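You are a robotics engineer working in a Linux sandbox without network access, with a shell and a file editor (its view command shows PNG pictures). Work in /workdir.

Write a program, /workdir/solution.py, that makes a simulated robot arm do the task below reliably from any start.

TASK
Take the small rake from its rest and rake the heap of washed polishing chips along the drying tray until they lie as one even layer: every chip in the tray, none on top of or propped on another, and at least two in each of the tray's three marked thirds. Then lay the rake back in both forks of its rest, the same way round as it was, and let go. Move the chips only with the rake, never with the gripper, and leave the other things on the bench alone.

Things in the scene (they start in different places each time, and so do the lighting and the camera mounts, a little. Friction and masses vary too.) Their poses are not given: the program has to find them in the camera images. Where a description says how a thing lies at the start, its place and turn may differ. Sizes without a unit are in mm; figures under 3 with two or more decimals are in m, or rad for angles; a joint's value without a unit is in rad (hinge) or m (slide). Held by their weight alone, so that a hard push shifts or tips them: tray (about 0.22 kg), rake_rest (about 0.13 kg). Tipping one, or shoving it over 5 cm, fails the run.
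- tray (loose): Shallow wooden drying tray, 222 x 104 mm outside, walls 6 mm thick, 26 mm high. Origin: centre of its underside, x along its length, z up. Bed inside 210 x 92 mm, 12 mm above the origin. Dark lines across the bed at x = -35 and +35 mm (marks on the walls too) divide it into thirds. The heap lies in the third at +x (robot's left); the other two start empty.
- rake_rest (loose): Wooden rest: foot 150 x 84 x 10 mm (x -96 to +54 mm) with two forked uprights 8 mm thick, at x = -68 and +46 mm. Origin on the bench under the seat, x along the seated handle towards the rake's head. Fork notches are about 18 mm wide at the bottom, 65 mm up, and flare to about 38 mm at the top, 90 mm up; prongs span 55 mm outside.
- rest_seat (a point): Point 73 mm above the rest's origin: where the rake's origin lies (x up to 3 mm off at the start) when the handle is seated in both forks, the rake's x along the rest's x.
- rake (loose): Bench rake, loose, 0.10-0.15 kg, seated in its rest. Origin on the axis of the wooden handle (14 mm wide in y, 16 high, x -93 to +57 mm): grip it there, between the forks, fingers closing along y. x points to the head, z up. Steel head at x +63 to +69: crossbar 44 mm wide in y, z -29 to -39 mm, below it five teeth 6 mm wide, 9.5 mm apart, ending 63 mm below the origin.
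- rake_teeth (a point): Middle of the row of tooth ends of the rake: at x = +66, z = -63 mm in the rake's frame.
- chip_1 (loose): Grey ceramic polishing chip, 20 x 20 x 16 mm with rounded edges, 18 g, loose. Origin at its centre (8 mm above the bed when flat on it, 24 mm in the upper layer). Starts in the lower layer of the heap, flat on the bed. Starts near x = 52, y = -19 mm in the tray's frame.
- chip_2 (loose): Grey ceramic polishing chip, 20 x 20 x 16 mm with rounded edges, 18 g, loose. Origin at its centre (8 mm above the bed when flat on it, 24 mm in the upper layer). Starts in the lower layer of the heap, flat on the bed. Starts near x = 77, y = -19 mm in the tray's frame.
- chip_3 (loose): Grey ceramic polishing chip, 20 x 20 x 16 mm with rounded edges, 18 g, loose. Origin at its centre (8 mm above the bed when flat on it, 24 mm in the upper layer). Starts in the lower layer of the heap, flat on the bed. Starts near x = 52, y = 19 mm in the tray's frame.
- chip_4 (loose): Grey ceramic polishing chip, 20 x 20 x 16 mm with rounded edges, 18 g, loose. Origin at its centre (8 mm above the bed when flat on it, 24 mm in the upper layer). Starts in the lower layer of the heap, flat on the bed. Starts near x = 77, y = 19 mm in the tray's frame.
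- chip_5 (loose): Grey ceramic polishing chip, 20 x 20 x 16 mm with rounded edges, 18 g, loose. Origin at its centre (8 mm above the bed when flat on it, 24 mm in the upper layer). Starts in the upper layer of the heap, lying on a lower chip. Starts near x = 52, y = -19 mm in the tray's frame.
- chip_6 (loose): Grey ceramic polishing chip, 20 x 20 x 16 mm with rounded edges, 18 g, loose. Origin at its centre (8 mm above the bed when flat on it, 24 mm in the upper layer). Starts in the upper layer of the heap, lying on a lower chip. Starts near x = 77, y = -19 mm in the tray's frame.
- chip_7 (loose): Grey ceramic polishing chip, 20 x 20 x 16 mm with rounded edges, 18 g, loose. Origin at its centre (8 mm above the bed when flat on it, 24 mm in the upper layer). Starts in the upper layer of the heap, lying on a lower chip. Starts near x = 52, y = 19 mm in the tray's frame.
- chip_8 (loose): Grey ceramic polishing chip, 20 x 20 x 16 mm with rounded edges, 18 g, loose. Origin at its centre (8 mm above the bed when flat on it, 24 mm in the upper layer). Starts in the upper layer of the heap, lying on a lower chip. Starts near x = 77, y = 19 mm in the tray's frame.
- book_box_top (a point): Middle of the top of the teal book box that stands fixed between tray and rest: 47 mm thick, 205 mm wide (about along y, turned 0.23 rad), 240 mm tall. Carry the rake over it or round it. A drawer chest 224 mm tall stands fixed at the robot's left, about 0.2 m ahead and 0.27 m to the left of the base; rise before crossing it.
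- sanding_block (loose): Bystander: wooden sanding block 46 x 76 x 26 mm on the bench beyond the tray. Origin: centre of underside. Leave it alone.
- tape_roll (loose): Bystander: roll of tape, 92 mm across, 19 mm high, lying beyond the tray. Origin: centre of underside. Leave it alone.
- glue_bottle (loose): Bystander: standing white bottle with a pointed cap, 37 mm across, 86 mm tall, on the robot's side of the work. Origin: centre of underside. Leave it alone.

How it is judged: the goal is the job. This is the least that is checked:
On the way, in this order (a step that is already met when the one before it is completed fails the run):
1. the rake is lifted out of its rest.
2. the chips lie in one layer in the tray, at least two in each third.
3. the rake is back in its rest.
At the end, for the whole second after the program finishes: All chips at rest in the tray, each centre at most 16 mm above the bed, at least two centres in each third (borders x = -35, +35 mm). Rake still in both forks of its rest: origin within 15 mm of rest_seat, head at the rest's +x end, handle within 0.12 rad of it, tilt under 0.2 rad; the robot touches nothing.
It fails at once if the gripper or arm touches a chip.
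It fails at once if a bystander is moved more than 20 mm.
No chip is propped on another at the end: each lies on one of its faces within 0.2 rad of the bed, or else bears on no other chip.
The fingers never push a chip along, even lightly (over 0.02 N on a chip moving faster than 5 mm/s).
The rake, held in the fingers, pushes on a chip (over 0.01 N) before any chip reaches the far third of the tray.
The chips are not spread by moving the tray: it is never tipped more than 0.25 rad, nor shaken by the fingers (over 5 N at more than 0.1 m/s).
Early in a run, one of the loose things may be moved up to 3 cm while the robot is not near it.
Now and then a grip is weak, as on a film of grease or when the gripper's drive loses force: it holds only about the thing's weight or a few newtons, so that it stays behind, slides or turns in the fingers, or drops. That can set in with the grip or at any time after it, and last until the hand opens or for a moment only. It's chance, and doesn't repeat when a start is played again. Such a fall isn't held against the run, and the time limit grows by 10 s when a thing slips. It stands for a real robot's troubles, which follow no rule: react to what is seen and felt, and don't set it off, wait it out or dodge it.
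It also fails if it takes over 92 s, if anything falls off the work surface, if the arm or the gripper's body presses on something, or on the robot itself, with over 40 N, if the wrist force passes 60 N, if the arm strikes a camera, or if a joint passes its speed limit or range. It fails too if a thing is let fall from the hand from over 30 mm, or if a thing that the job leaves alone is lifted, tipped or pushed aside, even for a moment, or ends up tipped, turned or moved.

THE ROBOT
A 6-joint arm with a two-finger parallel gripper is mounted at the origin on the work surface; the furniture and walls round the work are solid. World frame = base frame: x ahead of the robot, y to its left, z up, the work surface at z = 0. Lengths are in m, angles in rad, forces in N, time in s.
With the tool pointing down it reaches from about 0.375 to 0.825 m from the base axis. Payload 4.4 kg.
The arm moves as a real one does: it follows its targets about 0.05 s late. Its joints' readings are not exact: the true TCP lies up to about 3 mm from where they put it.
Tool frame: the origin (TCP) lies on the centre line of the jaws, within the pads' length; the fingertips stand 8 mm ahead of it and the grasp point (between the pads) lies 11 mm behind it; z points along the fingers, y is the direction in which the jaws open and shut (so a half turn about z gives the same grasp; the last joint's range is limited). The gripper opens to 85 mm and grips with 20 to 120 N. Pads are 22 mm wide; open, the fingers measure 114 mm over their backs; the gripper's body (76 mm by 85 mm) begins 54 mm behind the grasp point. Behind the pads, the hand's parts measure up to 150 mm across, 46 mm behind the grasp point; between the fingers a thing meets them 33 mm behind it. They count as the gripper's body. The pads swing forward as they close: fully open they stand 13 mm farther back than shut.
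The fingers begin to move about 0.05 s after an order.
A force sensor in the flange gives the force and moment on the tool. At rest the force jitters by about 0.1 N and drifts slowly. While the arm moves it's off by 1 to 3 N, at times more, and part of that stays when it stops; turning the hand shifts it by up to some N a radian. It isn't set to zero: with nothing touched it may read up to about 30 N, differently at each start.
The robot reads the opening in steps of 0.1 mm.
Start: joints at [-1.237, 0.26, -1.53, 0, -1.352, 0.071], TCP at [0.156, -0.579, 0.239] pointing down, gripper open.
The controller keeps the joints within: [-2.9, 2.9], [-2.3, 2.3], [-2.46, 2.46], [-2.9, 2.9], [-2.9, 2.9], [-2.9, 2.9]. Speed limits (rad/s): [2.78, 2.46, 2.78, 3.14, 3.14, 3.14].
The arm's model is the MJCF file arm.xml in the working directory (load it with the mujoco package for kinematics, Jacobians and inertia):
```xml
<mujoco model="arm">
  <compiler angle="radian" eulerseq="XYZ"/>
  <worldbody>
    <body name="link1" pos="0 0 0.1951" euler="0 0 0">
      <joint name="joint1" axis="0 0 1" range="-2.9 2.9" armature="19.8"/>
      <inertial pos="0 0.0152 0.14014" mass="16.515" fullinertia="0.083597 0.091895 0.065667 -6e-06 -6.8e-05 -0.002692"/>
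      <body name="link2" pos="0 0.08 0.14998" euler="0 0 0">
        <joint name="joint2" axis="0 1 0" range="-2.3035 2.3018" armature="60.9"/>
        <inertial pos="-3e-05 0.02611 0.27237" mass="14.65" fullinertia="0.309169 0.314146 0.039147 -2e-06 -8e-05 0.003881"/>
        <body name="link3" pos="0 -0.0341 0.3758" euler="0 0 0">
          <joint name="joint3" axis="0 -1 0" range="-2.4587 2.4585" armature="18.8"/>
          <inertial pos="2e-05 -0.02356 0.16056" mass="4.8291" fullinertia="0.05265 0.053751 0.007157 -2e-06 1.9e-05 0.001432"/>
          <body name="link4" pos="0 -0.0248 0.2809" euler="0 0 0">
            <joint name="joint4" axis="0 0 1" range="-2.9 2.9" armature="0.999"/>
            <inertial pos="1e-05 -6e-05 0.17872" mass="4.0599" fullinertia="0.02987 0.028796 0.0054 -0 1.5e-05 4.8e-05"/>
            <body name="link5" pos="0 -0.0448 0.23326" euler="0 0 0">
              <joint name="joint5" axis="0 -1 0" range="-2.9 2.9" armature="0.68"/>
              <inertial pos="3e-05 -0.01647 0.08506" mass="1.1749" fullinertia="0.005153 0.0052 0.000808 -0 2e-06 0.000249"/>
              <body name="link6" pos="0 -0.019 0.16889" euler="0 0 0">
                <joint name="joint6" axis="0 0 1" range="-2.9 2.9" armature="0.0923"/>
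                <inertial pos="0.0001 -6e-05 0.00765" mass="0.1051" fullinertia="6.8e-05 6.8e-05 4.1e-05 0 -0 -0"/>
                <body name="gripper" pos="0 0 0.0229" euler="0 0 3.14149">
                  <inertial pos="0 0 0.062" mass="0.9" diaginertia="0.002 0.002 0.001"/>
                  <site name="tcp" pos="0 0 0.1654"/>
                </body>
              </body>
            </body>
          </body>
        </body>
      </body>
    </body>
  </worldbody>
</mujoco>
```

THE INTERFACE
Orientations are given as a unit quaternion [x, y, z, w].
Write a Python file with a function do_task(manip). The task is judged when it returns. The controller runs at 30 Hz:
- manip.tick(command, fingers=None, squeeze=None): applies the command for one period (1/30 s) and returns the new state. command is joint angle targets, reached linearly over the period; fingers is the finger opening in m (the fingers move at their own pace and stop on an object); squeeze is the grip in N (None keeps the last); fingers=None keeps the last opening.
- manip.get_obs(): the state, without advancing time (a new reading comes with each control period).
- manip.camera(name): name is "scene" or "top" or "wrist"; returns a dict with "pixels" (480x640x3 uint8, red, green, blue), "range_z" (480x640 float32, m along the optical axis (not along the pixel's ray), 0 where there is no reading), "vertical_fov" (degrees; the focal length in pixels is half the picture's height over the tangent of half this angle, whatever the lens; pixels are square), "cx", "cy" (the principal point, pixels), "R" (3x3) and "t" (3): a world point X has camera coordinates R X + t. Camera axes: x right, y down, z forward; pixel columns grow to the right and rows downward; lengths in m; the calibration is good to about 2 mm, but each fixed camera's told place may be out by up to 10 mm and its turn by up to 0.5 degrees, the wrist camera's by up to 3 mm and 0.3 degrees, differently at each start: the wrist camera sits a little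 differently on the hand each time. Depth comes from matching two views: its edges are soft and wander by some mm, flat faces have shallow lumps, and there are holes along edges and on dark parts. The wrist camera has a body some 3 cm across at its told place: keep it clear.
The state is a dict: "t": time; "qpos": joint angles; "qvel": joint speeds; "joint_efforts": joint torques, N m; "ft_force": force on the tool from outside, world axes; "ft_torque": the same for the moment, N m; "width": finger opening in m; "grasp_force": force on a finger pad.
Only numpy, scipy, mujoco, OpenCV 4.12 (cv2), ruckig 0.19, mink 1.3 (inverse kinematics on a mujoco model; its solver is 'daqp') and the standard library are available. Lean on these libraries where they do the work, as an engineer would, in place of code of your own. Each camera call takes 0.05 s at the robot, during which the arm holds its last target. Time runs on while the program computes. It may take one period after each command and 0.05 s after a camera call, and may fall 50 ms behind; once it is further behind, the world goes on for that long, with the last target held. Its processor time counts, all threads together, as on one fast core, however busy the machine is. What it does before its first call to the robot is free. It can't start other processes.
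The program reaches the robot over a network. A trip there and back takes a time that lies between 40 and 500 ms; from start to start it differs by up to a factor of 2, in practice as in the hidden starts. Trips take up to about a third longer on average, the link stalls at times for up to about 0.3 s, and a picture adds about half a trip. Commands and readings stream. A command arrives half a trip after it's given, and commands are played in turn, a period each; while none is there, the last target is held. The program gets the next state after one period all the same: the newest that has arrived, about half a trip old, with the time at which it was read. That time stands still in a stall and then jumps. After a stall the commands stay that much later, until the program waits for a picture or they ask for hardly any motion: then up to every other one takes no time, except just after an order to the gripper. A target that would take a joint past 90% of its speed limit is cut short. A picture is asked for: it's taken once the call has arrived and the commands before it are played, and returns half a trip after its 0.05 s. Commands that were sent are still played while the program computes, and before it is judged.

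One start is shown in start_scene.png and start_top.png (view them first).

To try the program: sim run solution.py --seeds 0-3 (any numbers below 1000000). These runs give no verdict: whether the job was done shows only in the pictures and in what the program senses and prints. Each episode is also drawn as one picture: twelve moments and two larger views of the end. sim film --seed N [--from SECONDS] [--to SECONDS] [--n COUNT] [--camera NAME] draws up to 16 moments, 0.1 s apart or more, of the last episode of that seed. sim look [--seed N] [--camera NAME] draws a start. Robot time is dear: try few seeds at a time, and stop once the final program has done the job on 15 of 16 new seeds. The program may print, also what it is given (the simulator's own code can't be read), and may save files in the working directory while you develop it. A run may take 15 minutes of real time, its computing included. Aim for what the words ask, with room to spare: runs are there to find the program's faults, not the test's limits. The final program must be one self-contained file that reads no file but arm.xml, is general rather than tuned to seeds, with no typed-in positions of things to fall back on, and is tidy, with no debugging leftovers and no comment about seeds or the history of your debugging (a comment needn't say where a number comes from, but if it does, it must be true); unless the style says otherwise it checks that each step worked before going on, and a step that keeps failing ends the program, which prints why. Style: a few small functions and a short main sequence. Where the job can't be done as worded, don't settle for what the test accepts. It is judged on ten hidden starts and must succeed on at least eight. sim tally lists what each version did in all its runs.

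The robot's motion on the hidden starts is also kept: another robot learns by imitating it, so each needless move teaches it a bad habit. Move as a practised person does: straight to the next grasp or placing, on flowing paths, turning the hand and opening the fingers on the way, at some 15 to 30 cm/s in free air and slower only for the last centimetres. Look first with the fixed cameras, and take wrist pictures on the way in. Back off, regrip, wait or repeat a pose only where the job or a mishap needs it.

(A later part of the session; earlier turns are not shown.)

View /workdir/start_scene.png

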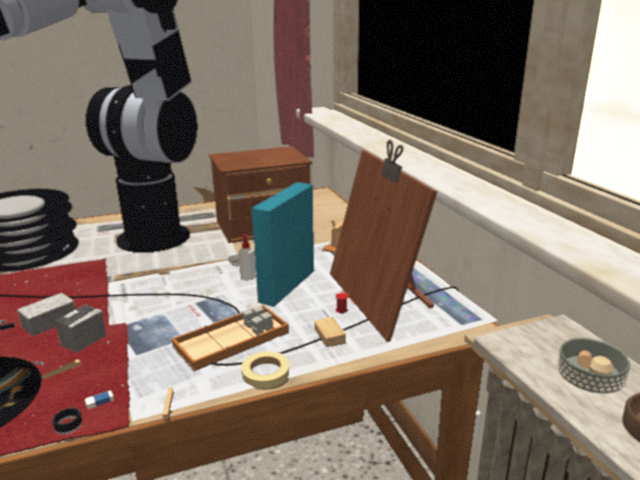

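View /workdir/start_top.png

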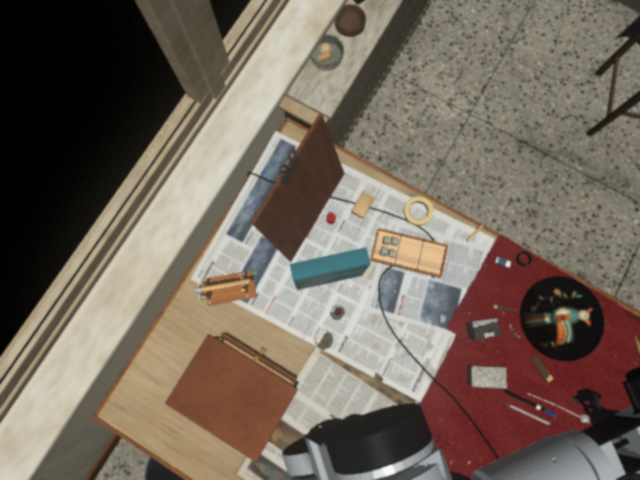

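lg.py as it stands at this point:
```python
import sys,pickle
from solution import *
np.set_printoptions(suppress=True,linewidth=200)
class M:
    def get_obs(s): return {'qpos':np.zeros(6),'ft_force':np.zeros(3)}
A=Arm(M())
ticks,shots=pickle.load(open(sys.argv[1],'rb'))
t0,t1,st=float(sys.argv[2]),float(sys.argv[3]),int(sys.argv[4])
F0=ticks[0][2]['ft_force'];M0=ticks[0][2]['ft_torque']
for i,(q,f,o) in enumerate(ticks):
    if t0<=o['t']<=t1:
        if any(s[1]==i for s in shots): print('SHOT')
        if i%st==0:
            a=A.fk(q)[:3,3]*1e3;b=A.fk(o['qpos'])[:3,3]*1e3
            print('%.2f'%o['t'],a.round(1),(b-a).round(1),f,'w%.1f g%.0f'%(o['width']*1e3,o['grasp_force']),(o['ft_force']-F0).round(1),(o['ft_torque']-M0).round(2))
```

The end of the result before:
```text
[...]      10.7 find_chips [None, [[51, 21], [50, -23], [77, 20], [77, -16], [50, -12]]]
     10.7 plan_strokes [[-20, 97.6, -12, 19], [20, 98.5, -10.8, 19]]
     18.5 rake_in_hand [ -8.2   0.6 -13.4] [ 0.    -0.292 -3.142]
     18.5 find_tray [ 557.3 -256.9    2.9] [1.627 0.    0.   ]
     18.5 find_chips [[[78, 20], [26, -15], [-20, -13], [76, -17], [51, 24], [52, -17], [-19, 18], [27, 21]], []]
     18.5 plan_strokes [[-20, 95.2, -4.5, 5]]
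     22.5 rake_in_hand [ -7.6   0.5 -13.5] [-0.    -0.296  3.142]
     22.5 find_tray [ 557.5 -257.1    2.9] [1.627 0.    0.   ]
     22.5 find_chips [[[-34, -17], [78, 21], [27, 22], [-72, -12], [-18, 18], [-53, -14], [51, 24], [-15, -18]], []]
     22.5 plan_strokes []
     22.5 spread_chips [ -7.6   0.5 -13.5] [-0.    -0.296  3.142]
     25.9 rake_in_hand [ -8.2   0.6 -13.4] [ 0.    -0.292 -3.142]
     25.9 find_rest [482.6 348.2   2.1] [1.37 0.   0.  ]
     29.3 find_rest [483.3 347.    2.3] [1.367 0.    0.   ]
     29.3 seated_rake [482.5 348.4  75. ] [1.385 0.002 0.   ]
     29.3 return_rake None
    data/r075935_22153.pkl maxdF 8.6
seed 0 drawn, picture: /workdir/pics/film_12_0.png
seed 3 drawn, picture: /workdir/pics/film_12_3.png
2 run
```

View /workdir/pics/film_12_0.png

```bash
cd /workdir; python lg.py data/r075935_22153.pkl 6.8 30 3; cat > sh.py <<'E'
import sys,pickle,cv2,numpy as np
ticks,shots=pickle.load(open(sys.argv[1],'rb'))
ims=[s[2]['pixels'][:,:,::-1] for s in shots[1:]]
ims+=[0*ims[0]]*(-len(ims)%3)
cv2.imwrite('pics/w.png',np.vstack([np.hstack(ims[i:i+3]) for i in range(0,len(ims),3)]))
E
python sh.py data/r087778_22151.pkl
```

View /workdir/pics/w.png

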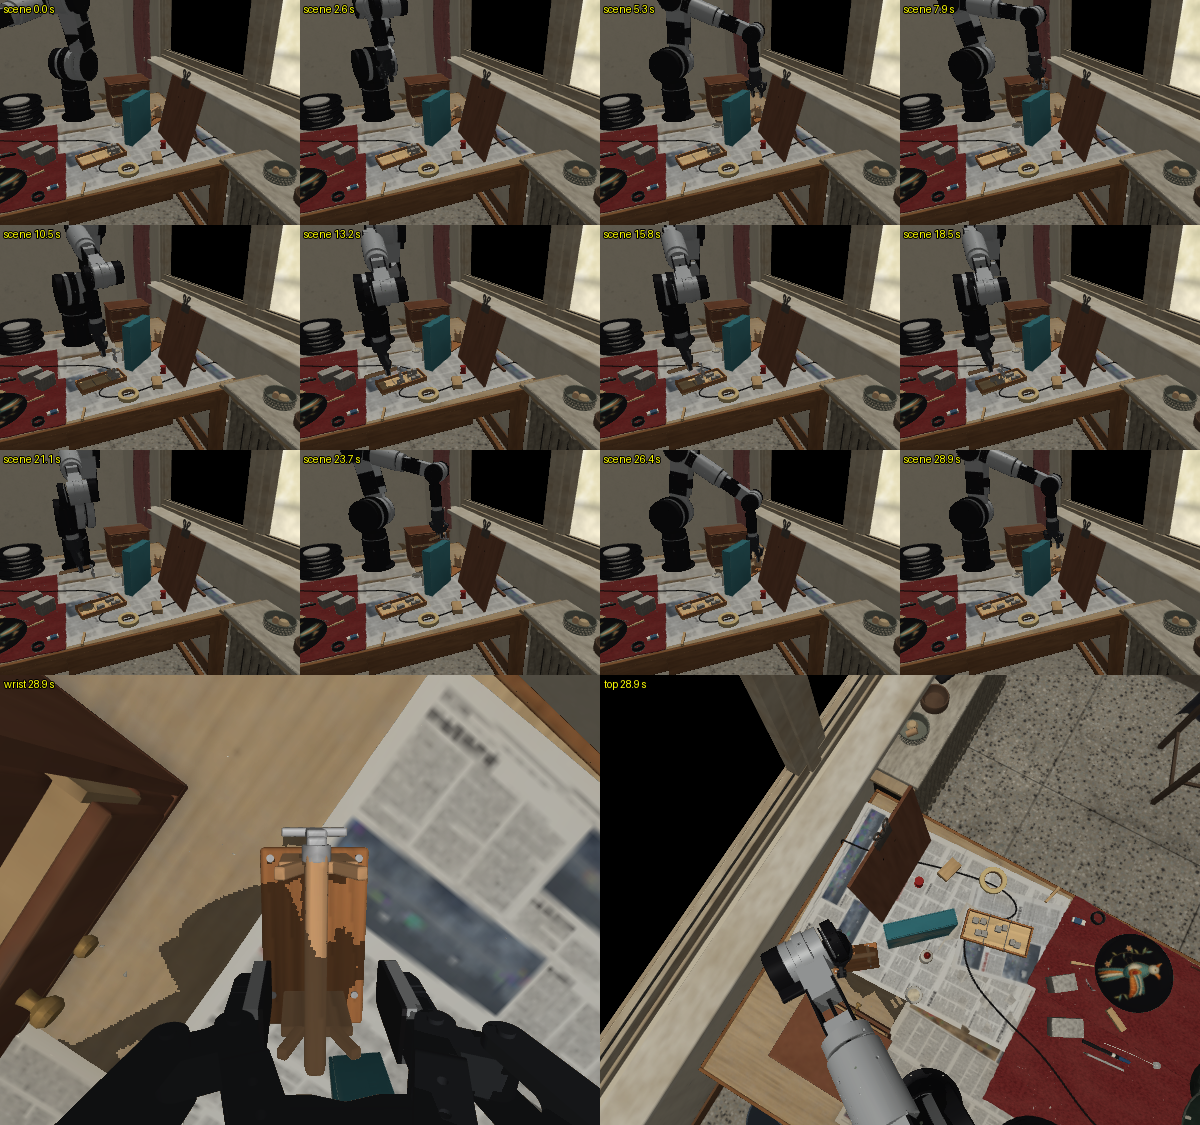

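```text
6.80 [485.8 359.6  65.5] [-1.1  0.5 -1.6] 0 w19.2 g0 [-2.4 -1.7 -0.1] [-0.2   0.07 -0.08]
6.90 [485.8 359.6  65.5] [-1.1  0.5 -1.5] None w13.5 g28 [-1.8 -2.2  5.7] [ 0.02 -0.08 -0.1 ]
7.01 [485.8 359.6  65.7] [-0.9  0.3 -1.7] None w13.5 g30 [-3.6  0.1  6.3] [ 0.41  0.24 -0.01]
7.10 [485.8 359.6  67.5] [-0.9  0.2 -3.5] None w13.4 g34 [-3.8  0.4  7.3] [0.49 0.25 0.01]
7.19 [485.8 359.6  72.7] [-0.8  0.2 -8.6] None w13.2 g40 [-2.7 -1.8 -1.5] [-0.28  0.11 -0.07]
7.30 [485.8 359.6  82.7] [ -0.9   0.4 -16. ] None w13.1 g46 [-2.  -1.7 -2.8] [-0.31  0.05 -0.07]
7.32 [485.8 359.6  97.5] [ -1.4   0.3 -30. ] None w13.1 g48 [-2.7 -1.7 -2.5] [-0.29  0.08 -0.07]
7.50 [485.8 359.6 115.7] [ -2.8  -0.3 -32.4] None w13.0 g54 [-0.7 -1.4 -2.3] [-0.27  0.05 -0.09]
7.60 [485.8 359.6 135.5] [ -4.6  -2.4 -40.1] None w12.9 g60 [-3.1 -2.3 -2.4] [-0.34  0.13 -0.07]
7.71 [485. 358. 155.] [ -2.4  -0.1 -38. ] None w12.8 g68 [-2.6 -2.1 -2.2] [-0.3   0.11 -0.07]
7.80 [481.6 350.7 172.6] [  2.2   7.7 -35. ] None w12.8 g71 [-3.1 -3.9 -1.1] [-0.27  0.08 -0.08]
7.90 [474.3 335.4 187.7] [  9.3  22.1 -29.1] None w12.6 g77 [-3.3 -1.7  0.3] [-0.24  0.08 -0.08]
8.00 [464.3 314.4 200.8] [ 17.3  36.8 -23.8] None w12.6 g78 [-3.  -0.8 -1.6] [-0.2   0.09 -0.06]
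8.10 [453.6 291.9 213.5] [ 24.   44.9 -19.3] None w12.6 g78 [-1.3 -0.6 -1.1] [-0.19  0.05 -0.07]
8.20 [442.9 269.3 226.1] [ 24.5  44.1 -19.2] None w12.6 g78 [-3.9 -2.3 -2.2] [-0.26  0.07 -0.07]
8.30 [432.2 246.8 238.7] [ 23.5  41.3 -19.1] None w12.6 g78 [-3.8 -1.2  0.1] [-0.29  0.12 -0.05]
8.41 [421.5 224.2 251.4] [ 22.5  38.9 -16.6] None w12.6 g78 [-2.6 -2.9 -1.3] [-0.28  0.1  -0.06]
8.51 [410.7 201.6 264. ] [ 22.7  38.9 -15.8] None w12.6 g78 [-1.1 -1.8 -1.2] [-0.27  0.1  -0.08]
8.59 [400.3 179.  276.3] [ 24.1  42.5 -17.7] None w12.6 g78 [-1.8 -1.5 -1. ] [-0.28  0.09 -0.09]
8.70 [392.1 155.8 285.5] [ 20.3  41.  -13.8] None w12.6 g78 [-2.2 -1.2 -1.8] [-0.28  0.09 -0.07]
8.80 [388.8 131.3 288.2] [13.2 42.6 -4.2] None w12.6 g78 [-3.4 -1.4 -1.7] [-0.26  0.11 -0.07]
8.90 [390.4 105.5 284.1] [ 4.2 45.2 10.4] None w12.6 g78 [-2.4 -2.5 -2. ] [-0.26  0.15 -0.06]
9.00 [394.6  79.1 276.6] [-1.8 46.9 22.2] None w12.6 g78 [-1.8 -2.4 -1. ] [-0.25  0.15 -0.06]
9.10 [399.   52.6 268.7] [-3.6 46.9 26.9] None w12.6 g78 [-0.8 -1.  -1.3] [-0.24  0.11 -0.06]
9.21 [403.5  26.1 260.8] [-4.5 43.8 24.4] None w12.6 g78 [-2.3 -1.3 -0.5] [-0.27  0.09 -0.07]
9.30 [407.9  -0.4 253. ] [-7.9 45.6 19.9] None w12.6 g78 [-3.  -2.8 -0.7] [-0.3   0.09 -0.06]
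9.39 [412.4 -26.8 245.1] [-10.2  48.   17.5] None w12.6 g78 [-3.6 -2.7 -2.2] [-0.3   0.09 -0.05]
9.50 [416.9 -53.3 237.2] [-9.9 46.6 16.9] None w12.6 g78 [-1.3 -3.4 -0.1] [-0.29  0.05 -0.07]
9.60 [421.3 -79.8 229.3] [-9.9 47.8 17.8] None w12.6 g78 [-2.5 -2.2 -0.5] [-0.28  0.07 -0.07]
9.71 [ 425.8 -106.3  221.4] [-10.   47.2  17.7] None w12.6 g78 [-3.1 -1.9 -1.5] [-0.26  0.06 -0.08]
9.81 [ 430.3 -132.8  213.5] [-10.9  47.5  17.8] None w12.6 g78 [-2.2 -1.5 -1.6] [-0.27  0.05 -0.08]
9.90 [ 434.7 -159.3  205.6] [-12.   50.2  18.5] None w12.6 g78 [-3.  -2.1 -0.6] [-0.25  0.12 -0.04]
10.00 [ 439.2 -185.8  197.7] [-11.6  50.2  18.6] None w12.6 g78 [-2.3 -2.  -3. ] [-0.28  0.04 -0.08]
10.09 [ 443.6 -212.   189.9] [-11.9  52.3  19.3] None w12.6 g78 [-1.9 -1.2 -2.2] [-0.29  0.03 -0.07]
10.20 [ 447.4 -234.7  183.2] [-10.7  46.4  17.6] None w12.6 g78 [-3.  -1.4 -1.2] [-0.3   0.04 -0.07]
10.30 [ 449.8 -249.1  178.9] [-8.2 34.6 14.1] None w12.6 g78 [-3.1 -3.3 -0.6] [-0.33  0.04 -0.06]
10.40 [ 450.8 -254.6  177.2] [-4.5 17.1  8.1] None w12.6 g78 [-2.3 -1.9 -2.5] [-0.37  0.02 -0.05]
10.51 [ 450.9 -255.3  177. ] [-1.5  3.   1.6] None w12.6 g78 [-2.8 -2.5 -1.5] [-0.39  0.02 -0.08]
10.60 [ 450.9 -255.3  177. ] [-0.8 -0.2 -1. ] None w12.6 g78 [-2.  -2.1 -2.3] [-0.34  0.01 -0.08]
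SHOT
11.03 [ 451.4 -255.1  176.8] [-0.4 -1.5  3.5] None w12.6 g78 [-2.5 -1.8 -1.6] [-0.28  0.04 -0.05]
11.08 [ 459.  -252.5  172.7] [-7.9 -4.   7.5] None w12.6 g78 [-2.2 -1.8 -2. ] [-0.29  0.04 -0.05]
11.24 [ 478.5 -245.6  162.3] [-26.3  -8.8  17.8] None w12.6 g78 [-3.3 -2.1 -1. ] [-0.29  0.07 -0.05]
11.32 [ 502.1 -237.4  149.8] [-44.3 -15.6  27.8] None w12.6 g78 [-4.9 -2.3 -1.7] [-0.3   0.19 -0.02]
11.43 [ 525.7 -229.1  137.3] [-46.6 -18.1  30.8] None w12.6 g78 [-3.3 -2.3 -0.4] [-0.33  0.11 -0.06]
11.53 [ 549.2 -220.9  124.7] [-44.8 -17.   28.5] None w12.6 g78 [-3.2 -1.  -1. ] [-0.25  0.01 -0.08]
11.64 [ 567.9 -214.3  112.3] [-38.5 -13.3  22.8] None w12.6 g78 [-1.2 -3.2 -2. ] [-0.28  0.01 -0.08]
11.73 [ 574.4 -212.1  100.6] [-24.4  -7.6  21. ] None w12.6 g78 [-1.4 -1.  -2.9] [-0.26  0.01 -0.08]
11.83 [ 574.7 -212.    92.2] [-5.8 -1.5 16.2] None w12.6 g78 [-0.7 -1.3 -2.5] [-0.22 -0.12 -0.11]
11.93 [ 574.7 -213.    87.7] [0.6 1.6 8.5] None w12.6 g78 [-1.3 -0.9 -2.3] [-0.25 -0.01 -0.08]
12.03 [ 574.9 -216.6   86.3] [1.7 5.4 3.5] None w12.6 g78 [-2.1 -2.3 -1.6] [-0.3   0.01 -0.08]
12.14 [ 575.2 -221.5   86.2] [0.8 9.5 1.8] None w12.6 g78 [-2.  -1.4 -1.8] [-0.26  0.04 -0.07]
12.22 [ 575.5 -226.5   86.2] [-0.6 11.3  1.8] None w12.6 g78 [-2.7 -1.8 -1.1] [-0.26  0.02 -0.07]
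12.33 [ 575.8 -231.5   86.2] [-1.1  9.9  2. ] None w12.6 g78 [-2.5 -2.  -1.4] [-0.22  0.05 -0.07]
12.43 [ 576.  -236.5   86.2] [0.5 8.7 2.4] None w12.6 g78 [-2.5 -1.7 -1.8] [-0.24  0.04 -0.06]
12.53 [ 576.3 -241.5   86.2] [1.1 8.7 1.4] None w12.6 g78 [-2.3 -1.9 -1.3] [-0.25  0.03 -0.07]
12.63 [ 576.6 -246.5   86.2] [ 0.5  9.7 -0.6] None w12.6 g78 [-1.9 -1.8 -1.9] [-0.27  0.04 -0.07]
12.74 [ 576.9 -251.5   86.2] [-0.3  9.6 -1.5] None w12.6 g78 [-2.3 -1.5 -2.1] [-0.26  0.04 -0.07]
12.83 [ 577.2 -256.4   86.2] [-0.5  9.6 -0.9] None w12.6 g78 [-2.7 -2.1 -1.9] [-0.26  0.04 -0.05]
12.93 [ 577.4 -261.4   86.2] [-0.1  9.1  0.2] None w12.6 g78 [-1.6 -1.  -2.2] [-0.27  0.02 -0.06]
12.99 [ 577.7 -266.4   86.2] [-0.1 11.   0.6] None w12.6 g78 [-2.  -1.5 -1.9] [-0.27  0.01 -0.08]
13.13 [ 578.  -271.4   86.2] [-0.1  8.8  0.5] None w12.6 g78 [-2.3 -2.  -1.2] [-0.28  0.03 -0.06]
13.23 [ 578.3 -276.4   86.2] [-0.4  8.9  0. ] None w12.6 g78 [-2.8 -2.4 -1.8] [-0.26  0.03 -0.07]
13.33 [ 578.6 -281.4   86.2] [-0.6  8.9 -0.3] None w12.6 g78 [-2.9 -2.  -1.3] [-0.29  0.02 -0.06]
13.43 [ 578.8 -286.4   86.2] [-0.6  8.9 -0.2] None w12.6 g78 [-1.9 -2.2 -1.6] [-0.27  0.03 -0.06]
13.53 [ 579.1 -291.4   86.2] [-0.5  8.8 -0.1] None w12.6 g78 [-2.7 -2.  -2.7] [-0.29  0.03 -0.07]
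13.63 [ 579.4 -296.4   86.2] [-0.5  8.8  0.1] None w12.6 g78 [-2.1 -1.8 -2. ] [-0.27  0.04 -0.07]
13.73 [ 579.7 -301.4   86.2] [-0.5  8.8  0.1] None w12.6 g78 [-2.6 -2.5 -1.9] [-0.28  0.02 -0.06]
13.83 [ 579.9 -306.4   86.2] [-0.5  8.8  0. ] None w12.6 g78 [-1.7 -1.9 -1.4] [-0.26  0.04 -0.09]
13.93 [ 580.2 -311.4   86.2] [-0.5  8.8 -0. ] None w12.6 g78 [-2.7 -1.6 -1.7] [-0.25  0.05 -0.08]
14.04 [ 580.5 -316.3   86.2] [-0.5  8.4 -0.1] None w12.6 g78 [-3.1 -1.  -1.5] [-0.26  0.03 -0.07]
14.13 [ 580.7 -319.5   87.2] [-0.4  7.  -1. ] None w12.6 g78 [-3.3 -1.3 -1.8] [-0.26  0.03 -0.07]
14.23 [ 580.7 -319.2   92. ] [-0.1  1.8 -5.8] None w12.6 g78 [-2.2 -2.2 -2.2] [-0.28  0.02 -0.08]
14.33 [ 580.3 -317.8  101.7] [  0.3  -2.7 -15.1] None w12.6 g78 [-2.1 -2.1 -2. ] [-0.34  0.01 -0.07]
14.43 [ 576.4 -308.8  109.4] [  2.8 -10.8 -21.3] None w12.6 g78 [-1.7 -2.2 -2.4] [-0.31  0.   -0.05]
14.54 [ 566.9 -287.   111.2] [ 11.  -31.4 -13.7] None w12.6 g78 [-3.  -2.5 -2.5] [-0.34  0.08 -0.07]
14.63 [ 555.7 -261.4  111.2] [ 21.2 -51.7  -2.6] None w12.6 g78 [-2.  -4.1 -0.6] [-0.39 -0.01 -0.07]
14.73 [ 544.7 -236.2  111. ] [ 22.8 -56.6   1.3] None w12.6 g78 [-1.9 -2.3 -0.3] [-0.34 -0.04 -0.11]
14.83 [ 536.8 -218.3  107.4] [ 15.6 -45.6   5.6] None w12.6 g78 [-3.9 -3.2 -1.5] [-0.27  0.05 -0.06]
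14.93 [ 534.7 -213.5   98.5] [  6.3 -23.9  17. ] None w12.6 g78 [-4.  -1.8 -1.1] [-0.2   0.08 -0.06]
14.93 [ 534.7 -213.5   91. ] [  6.4 -23.9  24.5] None w12.6 g78 [-4.  -1.8 -1.1] [-0.2   0.08 -0.06]
14.93 [ 534.8 -214.9   87.2] [  6.3 -22.5  28.3] None w12.6 g78 [-4.  -1.8 -1.1] [-0.2   0.08 -0.06]
15.22 [ 535.  -218.9   86.2] [-1.1  4.1 16.6] None w12.6 g78 [-3.7 -2.1 -0.8] [-0.26  0.08 -0.04]
15.33 [ 535.3 -223.9   86.2] [-1.6  9.8  3.3] None w12.6 g78 [-1.9 -1.9 -2.7] [-0.3  -0.01 -0.08]
15.43 [ 535.6 -228.9   86.2] [-3.2 15.6 -4.7] None w12.6 g78 [-2.  -1.9 -2.3] [-0.28  0.   -0.08]
15.53 [ 535.8 -233.9   86.2] [-4.  18.4 -6.2] None w12.6 g78 [-2.1 -2.  -2.4] [-0.25  0.05 -0.07]
15.63 [ 536.1 -238.9   86.2] [-0.8 16.4 -2.4] None w12.6 g78 [-1.1 -1.8 -1. ] [-0.28  0.02 -0.07]
15.74 [ 536.4 -243.9   86.2] [ 2.5 13.6  1.8] None w12.6 g78 [-1.2 -2.  -1.6] [-0.27  0.02 -0.08]
15.83 [ 536.7 -248.9   86.2] [ 2.3 14.3  2.5] None w12.6 g78 [-2.1 -2.1 -1.8] [-0.24  0.03 -0.08]
15.94 [ 537.  -253.9   86.2] [ 0.9 14.9  0.7] None w12.6 g78 [-1.9 -1.9 -1.7] [-0.24  0.03 -0.08]
16.03 [ 537.2 -258.8   86.2] [-0.4 15.3 -0.7] None w12.6 g78 [-3.  -2.4 -2.7] [-0.26  0.05 -0.06]
16.13 [ 537.5 -263.8   86.2] [-0.8 15.2 -1.1] None w12.6 g78 [-2.5 -2.1 -2.1] [-0.28  0.04 -0.05]
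16.23 [ 537.8 -268.8   86.2] [-0.7 14.9 -0.6] None w12.6 g78 [-1.4 -2.3 -0.7] [-0.28  0.03 -0.05]
16.33 [ 538.1 -273.8   86.2] [-0.5 14.7  0.1] None w12.6 g78 [-1.8 -2.1 -1.8] [-0.27  0.02 -0.07]
16.43 [ 538.3 -278.8   86.2] [-0.5 14.6  0.4] None w12.6 g78 [-3.1 -1.6 -1.2] [-0.26  0.03 -0.07]
16.53 [ 538.6 -283.8   86.2] [-0.6 14.6  0.3] None w12.6 g78 [-2.5 -1.8 -2. ] [-0.27  0.04 -0.08]
16.63 [ 538.9 -288.8   86.2] [-0.8 14.7  0. ] None w12.6 g78 [-3.  -1.5 -1.5] [-0.21  0.02 -0.05]
16.73 [ 539.2 -293.8   86.2] [-0.8 14.7 -0.1] None w12.6 g78 [-2.2 -2.3 -2. ] [-0.29  0.03 -0.06]
16.83 [ 539.5 -298.8   86.2] [-0.9 14.7 -0.2] None w12.6 g78 [-1.8 -1.2 -2.5] [-0.28  0.03 -0.05]
16.93 [ 539.7 -303.8   86.2] [-0.8 14.7 -0.1] None w12.6 g78 [-2.5 -0.6 -1.4] [-0.25  0.04 -0.07]
17.03 [ 540.  -308.8   86.2] [-0.8 14.6  0. ] None w12.6 g78 [-2.1 -1.5 -1. ] [-0.27  0.03 -0.09]
17.13 [ 540.3 -313.8   86.2] [-0.8 14.6  0.1] None w12.6 g78 [-2.1 -1.4 -2.1] [-0.26  0.02 -0.07]
17.23 [ 540.6 -318.5   86.3] [-0.8 14.4 -0.1] None w12.6 g78 [-1.8 -2.  -2.1] [-0.27  0.03 -0.07]
17.33 [ 540.7 -320.7   88. ] [-0.7 11.6 -1.8] None w12.6 g78 [-2.3 -2.1 -2. ] [-0.26  0.02 -0.08]
17.43 [ 540.6 -319.9   94.3] [-0.3  5.9 -8.1] None w12.6 g78 [-2.8 -1.8 -2.1] [-0.27  0.03 -0.06]
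17.54 [ 539.  -319.3  105.4] [  1.6   0.  -19.2] None w12.6 g78 [-2.6 -2.1 -2.2] [-0.3   0.03 -0.07]
17.63 [ 527.5 -317.7  119.2] [ 13.1  -3.9 -32.4] None w12.6 g78 [-1.8 -2.6 -2.1] [-0.31  0.01 -0.06]
17.73 [ 506.1 -314.7  134.4] [ 32.6  -5.4 -45.4] None w12.6 g78 [-1.5 -1.6 -2.7] [-0.31  0.02 -0.06]
17.83 [ 483.  -311.4  149.9] [ 54.   -7.4 -51.4] None w12.6 g78 [-2.8 -0.2 -3.4] [-0.3   0.01 -0.08]
17.93 [ 461.9 -308.4  164.1] [ 70.8 -11.1 -48.4] None w12.6 g78 [-0.1 -1.9 -2.1] [-0.3  -0.13 -0.12]
18.04 [ 451.1 -306.9  171.3] [ 59.7  -9.8 -37.1] None w12.6 g78 [-1.9 -3.2 -1.5] [-0.3  -0.02 -0.08]
18.12 [ 449.8 -306.7  172.2] [ 39.1  -6.4 -23.1] None w12.6 g78 [-3.2 -3.1 -2. ] [-0.28  0.05 -0.08]
SHOT
18.73 [ 449.8 -306.7  172.2] [-1.7  0.7 -7. ] None w12.6 g78 [-2.2 -1.5 -2. ] [-0.29  0.04 -0.07]
18.83 [ 451.3 -305.6  171.5] [-3.2 -0.4 -6.3] None w12.6 g78 [-2.  -1.8 -1.8] [-0.3   0.02 -0.07]
18.93 [ 461.8 -297.9  166.4] [-13.5  -7.9  -1.1] None w12.6 g78 [-2.9 -2.7 -1.5] [-0.34  0.07 -0.05]
19.03 [ 481.2 -283.6  156.9] [-27.5 -16.8   7.4] None w12.6 g78 [-4.4 -2.8 -0.6] [-0.34  0.18 -0.01]
19.13 [ 502.2 -268.1  146.6] [-29.7 -18.7  11.7] None w12.6 g78 [-2.4 -2.3 -2.6] [-0.27  0.05 -0.06]
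19.24 [ 523.2 -252.6  136.4] [-26.2 -15.4  11. ] None w12.6 g78 [-1.7 -2.8 -0.6] [-0.27 -0.   -0.08]
19.33 [ 544.2 -237.2  126.1] [-28.  -15.9   9.9] None w12.6 g78 [-2.5 -2.6 -1.9] [-0.28  0.01 -0.05]
19.44 [ 563.4 -223.   115.7] [-25.2 -13.1   7.3] None w12.6 g78 [-3.6 -2.5 -1.5] [-0.27  0.02 -0.07]
19.53 [ 573.2 -215.8  104.6] [-17.   -7.1   8.5] None w12.6 g78 [-0.2 -1.8 -1.5] [-0.23 -0.04 -0.11]
19.63 [ 574.4 -214.9   92.7] [-4.2  0.9  9. ] None w12.6 g78 [-0.  -0.9 -1.3] [-0.2  -0.1  -0.09]
19.73 [ 574.4 -214.9   82.3] [-0.1  1.4  9.2] None w12.6 g78 [-2.1 -1.8 -1.4] [-0.24  0.01 -0.09]
19.83 [ 574.5 -215.2   75.8] [2.9 0.7 9.2] None w12.6 g78 [-0.9 -2.9 -1.4] [-0.29 -0.01 -0.07]
19.93 [ 574.6 -218.5   72.9] [2.  3.5 6.3] None w12.6 g78 [-3.2 -1.8 -1.2] [-0.26  0.03 -0.08]
20.03 [ 575.  -225.2   72.4] [-0.4  8.6  2.5] None w12.6 g78 [-2.8 -1.3 -1.1] [-0.24  0.04 -0.07]
20.13 [ 575.4 -232.7   72.4] [-3.4 11.2 -1.8] None w12.6 g78 [-2.9 -1.7 -2.5] [-0.25  0.07 -0.06]
20.23 [ 575.9 -240.2   72.4] [-2.  10.1 -2.6] None w12.6 g78 [-3.2 -1.6 -2.1] [-0.3   0.06 -0.06]
20.33 [ 576.3 -247.7   72.4] [ 0.1  9.2 -1.2] None w12.6 g78 [-2.9 -1.5 -2. ] [-0.25  0.04 -0.06]
20.44 [ 576.7 -255.2   72.4] [ 0.7  7.8 -0.7] None w12.6 g78 [-2.4 -2.  -2.1] [-0.26  0.02 -0.08]
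20.54 [ 577.1 -262.6   72.4] [ 0.   7.9 -0.6] None w12.6 g78 [-1.6 -2.1 -1.3] [-0.26  0.03 -0.09]
20.64 [ 577.6 -270.1   72.4] [-0.3  8.  -0.3] None w12.6 g78 [-2.4 -1.5 -2.1] [-0.25  0.05 -0.07]
20.74 [ 578.  -277.6   72.4] [-0.2  7.8  0.1] None w12.6 g78 [-3.5 -2.4 -1.7] [-0.23  0.03 -0.07]
20.82 [ 578.4 -285.1   72.4] [-0.2  8.9  0.2] None w12.6 g78 [-2.6 -1.7 -2.1] [-0.24  0.04 -0.07]
20.93 [ 578.8 -292.6   72.4] [-0.3  8.3  0.1] None w12.6 g78 [-1.4 -1.4 -0.8] [-0.2   0.03 -0.07]
21.03 [ 579.2 -300.1   72.4] [-0.4  8.3 -0.1] None w12.6 g78 [-2.3 -1.2 -1.6] [-0.21  0.03 -0.08]
21.13 [ 579.7 -307.4   72.4] [-0.5  8.2 -0.2] None w12.6 g78 [-1.7 -1.1 -1.4] [-0.21  0.03 -0.09]
21.23 [ 579.9 -312.1   73.6] [-0.3  5.4 -1.3] None w12.6 g78 [-2.1 -1.1 -1.8] [-0.24  0.03 -0.06]
21.33 [ 579.9 -312.1   79. ] [ 0.1 -0.6 -6.5] None w12.6 g78 [-2.3 -2.  -2.7] [-0.29  0.02 -0.07]
21.43 [ 579.9 -311.5   89.3] [ -0.9  -1.7 -15.5] None w12.6 g78 [-2.4 -1.  -2.9] [-0.29  0.02 -0.07]
21.53 [ 579.4 -311.5  101.3] [ -2.5  -0.1 -21. ] None w12.6 g78 [-3.2 -1.8 -2.8] [-0.3   0.03 -0.06]
21.63 [ 571.3 -311.2  113.2] [  4.4  -0.  -19.6] None w12.6 g78 [-2.6 -2.  -2. ] [-0.3   0.04 -0.07]
21.73 [ 550.4 -310.6  125.1] [ 26.1  -1.8 -13.8] None w12.6 g78 [-0.3 -1.4 -0.1] [-0.27 -0.11 -0.1 ]
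21.83 [ 525.2 -309.8  137. ] [ 39.8  -3.6 -10.6] None w12.6 g78 [-0.5 -3.3 -0.8] [-0.3  -0.13 -0.12]
21.93 [ 499.8 -309.   148.8] [ 37.2  -2.6 -11.1] None w12.6 g78 [-3.  -1.7 -1. ] [-0.27  0.03 -0.08]
22.03 [ 474.6 -308.2  160.6] [33.9 -1.8 -9.1] None w12.6 g78 [-2.8 -1.3 -3.4] [-0.26  0.06 -0.07]
22.13 [ 455.4 -307.5  169.6] [28.3 -2.4 -3.5] None w12.6 g78 [-2.  -3.3 -1.7] [-0.27  0.05 -0.07]
22.23 [ 449.6 -307.4  172.3] [14.3 -2.6  5.1] None w12.6 g78 [-3.5 -2.5 -2. ] [-0.26  0.15 -0.05]
22.34 [ 449.4 -307.4  172.4] [ 3.5 -2.7 13.1] None w12.6 g78 [-4.2 -0.9 -0.1] [-0.24  0.14 -0.05]
SHOT
22.81 [ 449.4 -307.3  172.4] [-1.3  0.9 -5.9] None w12.6 g78 [-2.1 -2.  -1.7] [-0.29  0.02 -0.08]
22.91 [ 449.3 -306.3  172.6] [-1.1 -0.1 -6. ] None w12.6 g78 [-2.  -1.9 -1.6] [-0.27  0.01 -0.06]
23.00 [ 448.3 -301.2  173.5] [-0.2 -5.2 -6.8] None w12.6 g78 [-2.1 -2.2 -2.1] [-0.29  0.01 -0.07]
23.11 [ 446.1 -289.   175.7] [  1.2 -15.4  -7.2] None w12.6 g78 [-2.5 -2.9 -2. ] [-0.38 -0.01 -0.07]
23.21 [ 442.4 -269.1  179.3] [  1.  -24.4  -8.3] None w12.6 g78 [-1.7 -3.1 -1.1] [-0.35  0.01 -0.08]
23.31 [ 437.8 -243.9  183.8] [  1.6 -29.9  -8.9] None w12.6 g78 [-0.3 -3.2 -1.5] [-0.33 -0.01 -0.08]
23.42 [ 432.9 -217.   188.7] [  1.4 -29.   -7.4] None w12.6 g78 [-0.9 -2.9 -2.2] [-0.31  0.03 -0.07]
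23.50 [ 427.9 -189.8  193.5] [  2.3 -33.2  -6.7] None w12.6 g78 [-1.5 -2.9 -2.6] [-0.29  0.04 -0.07]
23.61 [ 423.  -162.7  198.4] [  2.1 -30.7  -4.7] None w12.6 g78 [-1.8 -2.1 -1.5] [-0.3   0.01 -0.09]
23.71 [ 418.  -135.6  203.3] [  2.4 -31.2  -4.2] None w12.6 g78 [-2.4 -2.5 -1.3] [-0.24  0.03 -0.07]
23.82 [ 413.  -108.5  208.2] [  2.6 -31.2  -4.2] None w12.6 g78 [-1.9 -1.1 -1. ] [-0.29  0.03 -0.08]
23.91 [408.1 -81.4 213.1] [  3.  -33.6  -5.4] None w12.6 g78 [-1.5 -0.7 -1.1] [-0.29  0.05 -0.06]
24.01 [403.1 -54.2 218. ] [  2.7 -33.4  -5.7] None w12.6 g78 [-1.6 -1.5 -2. ] [-0.27  0.05 -0.06]
24.12 [398.2 -27.1 222.9] [  2.4 -31.3  -5. ] None w12.6 g78 [-3.  -1.5 -2.1] [-0.27  0.06 -0.07]
24.21 [393.2   0.  227.7] [  3.  -33.7  -5.1] None w12.6 g78 [-0.7 -2.1 -2. ] [-0.29  0.05 -0.06]
24.31 [388.3  27.1 232.6] [  3.2 -33.9  -5. ] None w12.6 g78 [-2.  -2.2 -2.9] [-0.27  0.05 -0.08]
24.41 [384.   54.2 237. ] [  2.6 -34.   -4.5] None w12.6 g78 [-2.8 -1.3 -1.6] [-0.28  0.06 -0.06]
24.51 [381.9  81.3 240. ] [  0.5 -34.1  -2.7] None w12.6 g78 [-3.6 -2.2 -0.1] [-0.27  0.09 -0.07]
24.61 [383.1 108.4 240.8] [ -2.9 -33.6   0.8] None w12.6 g78 [-2.2 -1.7 -0.4] [-0.29  0.11 -0.06]
24.72 [387.3 135.5 239.6] [ -6.3 -30.1   4.6] None w12.6 g78 [-1.1 -2.9 -0.6] [-0.26  0.08 -0.08]
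24.81 [393.4 162.6 237.1] [-11.3 -31.4   5.1] None w12.6 g78 [-2.8 -1.4 -1.4] [-0.23  0.12 -0.04]
24.92 [400.  189.6 234.2] [-13.8 -29.9   3.4] None w12.6 g78 [-2.  -2.3 -1.4] [-0.3   0.12 -0.06]
25.01 [406.6 216.7 231.4] [-14.4 -32.6   2.9] None w12.6 g78 [-2.3 -0.8 -0.6] [-0.28  0.08 -0.07]
25.10 [413.3 243.6 228.5] [-14.7 -35.1   2.4] None w12.6 g78 [-1.9 -0.6 -1.6] [-0.27  0.08 -0.06]
25.21 [419.5 268.8 225.9] [-13.9 -31.6   1.2] None w12.6 g78 [-2.6 -1.6 -1.2] [-0.28  0.08 -0.08]
25.31 [424.4 289.  223.7] [-12.6 -26.2   0.3] None w12.6 g78 [-2.7 -2.7 -0.5] [-0.26  0.08 -0.06]
25.41 [427.5 301.6 222.4] [-10.5 -17.1  -1.3] None w12.6 g78 [-2.1  0.2 -1.7] [-0.2   0.09 -0.08]
25.51 [428.8 307.  221.8] [-8.  -8.2 -3.4] None w12.6 g78 [-2.9 -1.5 -1.6] [-0.21  0.1  -0.06]
25.61 [429.1 308.1 221.7] [-4.7 -2.7 -3.7] None w12.6 g78 [-2.4 -1.3 -1.9] [-0.24  0.07 -0.06]
25.72 [429.1 308.2 221.7] [-2.3 -1.2 -2.2] None w12.6 g78 [-2.3 -2.2 -1.3] [-0.26  0.09 -0.09]
SHOT
26.24 [429.2 308.2 221.7] [-0.1 -0.2 -0. ] None w12.6 g78 [-2.8 -1.5 -2. ] [-0.26  0.11 -0.07]
26.33 [432.1 310.9 218.9] [-2.9 -2.8  2.8] None w12.6 g78 [-2.5 -1.8 -2. ] [-0.29  0.12 -0.08]
26.43 [443.5 321.6 208.1] [-11.2 -11.7  14.9] None w12.6 g78 [-2.8 -2.6 -1.3] [-0.34  0.19 -0.04]
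26.54 [460.  337.1 192.6] [-14.5 -16.5  28.5] None w12.6 g78 [-4.1 -2.3 -0.1] [-0.32  0.18 -0.05]
26.63 [475.4 351.5 176.8] [-13.6 -16.1  32.7] None w12.6 g78 [-2.7 -1.8 -1.4] [-0.28  0.12 -0.07]
26.73 [483.3 358.9 161.4] [-5.2 -8.2 26. ] None w12.6 g78 [-2.3 -1.9 -0.6] [-0.22  0.06 -0.09]
26.83 [484.3 359.9 146.3] [ 3.3 -1.  16.5] None w12.6 g78 [-0.5  0.3 -0.8] [-0.19  0.02 -0.08]
26.93 [484.3 359.9 131.3] [ 5.4  0.2 13.8] None w12.6 g78 [-1.6 -1.2 -3.4] [-0.28  0.09 -0.08]
27.03 [484.3 359.9 116.3] [ 4.8  1.1 20.1] None w12.6 g78 [-1.9 -2.1 -1.6] [-0.25  0.11 -0.06]
27.12 [484.3 359.9 101.4] [ 4.3  1.4 27.1] None w12.6 g78 [-2.7 -1.7 -1.1] [-0.25  0.12 -0.06]
27.23 [484.3 359.9  88.5] [ 4.2  1.8 24.6] None w12.6 g78 [-2.4 -0.9 -1.7] [-0.26  0.1  -0.07]
27.32 [484.3 359.9  81.3] [ 2.4  0.9 14.2] None w12.6 g78 [-2.9 -0.8 -2.5] [-0.28  0.08 -0.07]
27.43 [484.3 359.9  77.1] [-1.3 -1.3  0.5] None w12.6 g78 [-3.1 -1.9 -3.9] [-0.33  0.11 -0.07]
27.53 [484.3 359.9  73.1] [-2.3 -1.8 -1.9] None w12.6 g78 [-3.  -1.9 -2.8] [-0.32  0.11 -0.07]
27.63 [484.3 359.9  69.1] [-0.5 -0.6  2.1] None w12.6 g78 [-1.9 -2.  -2.1] [-0.27  0.08 -0.07]
27.73 [484.3 359.9  66.1] [1.  0.5 5.1] None w12.6 g78 [-2.1 -2.1 -1.5] [-0.27  0.09 -0.06]
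27.83 [484.3 359.9  65.2] [1.5 0.9 4.6] None w12.6 g78 [-2.4 -2.1 -1.7] [-0.26  0.09 -0.07]
27.93 [484.3 359.9  65.1] [0.7 0.4 1.9] 0.045 w12.6 g78 [-1.5 -1.7 -2.1] [-0.28  0.11 -0.07]
28.04 [484.3 359.9  65.1] [-0.  -0.1  0. ] 0.045 w15.0 g0 [-2.8 -1.6 -0.5] [-0.21  0.11 -0.06]
28.13 [484.3 359.9  65.1] [-0.2 -0.1 -0.3] 0.045 w28.4 g0 [-2.6 -1.7 -0.5] [-0.18  0.1  -0.05]
28.23 [484.3 359.9  65.1] [-0.1 -0.1 -0.3] 0.045 w43.3 g0 [-2.7 -1.9 -0.5] [-0.19  0.06 -0.06]
28.32 [484.3 359.9  65.4] [-0.2 -0.1 -0.6] None w45.0 g0 [-2.6 -1.9 -0.4] [-0.19  0.06 -0.07]
28.43 [484.3 359.9  69.1] [-0.2 -0.1 -4.3] None w45.0 g0 [-2.5 -1.7 -0.3] [-0.2   0.09 -0.08]
28.54 [484.3 359.9  80.5] [ -0.1  -0.1 -15.5] None w45.0 g0 [-1.4 -1.5 -1.1] [-0.17  0.04 -0.07]
28.63 [484.3 359.9  98.5] [ -4.6  -1.5 -29.9] None w45.0 g0 [-3.  -1.3 -2.8] [-0.2   0.12 -0.06]
28.73 [484.3 359.9 118.4] [ -7.6  -3.9 -35.7] None w45.0 g0 [-2.3 -2.3 -1.9] [-0.25  0.1  -0.07]
28.83 [484.3 359.9 136.9] [ -6.3  -2.7 -30.5] None w45.0 g0 [-3.6 -1.7 -1.5] [-0.2   0.08 -0.07]
28.93 [484.3 359.9 149.4] [ -3.9  -0.7 -18.6] None w45.0 g0 [-3.4 -1.9 -0.8] [-0.18  0.07 -0.07]
29.03 [484.3 359.9 154.1] [-1.8  0.4 -5.3] None w45.0 g0 [-2.7 -2.2 -0. ] [-0.19  0.08 -0.09]
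29.13 [484.3 359.9 154.6] [0.1 1.1 2.2] None w45.0 g0 [-2.7 -1.4  0.2] [-0.16  0.09 -0.06]
```

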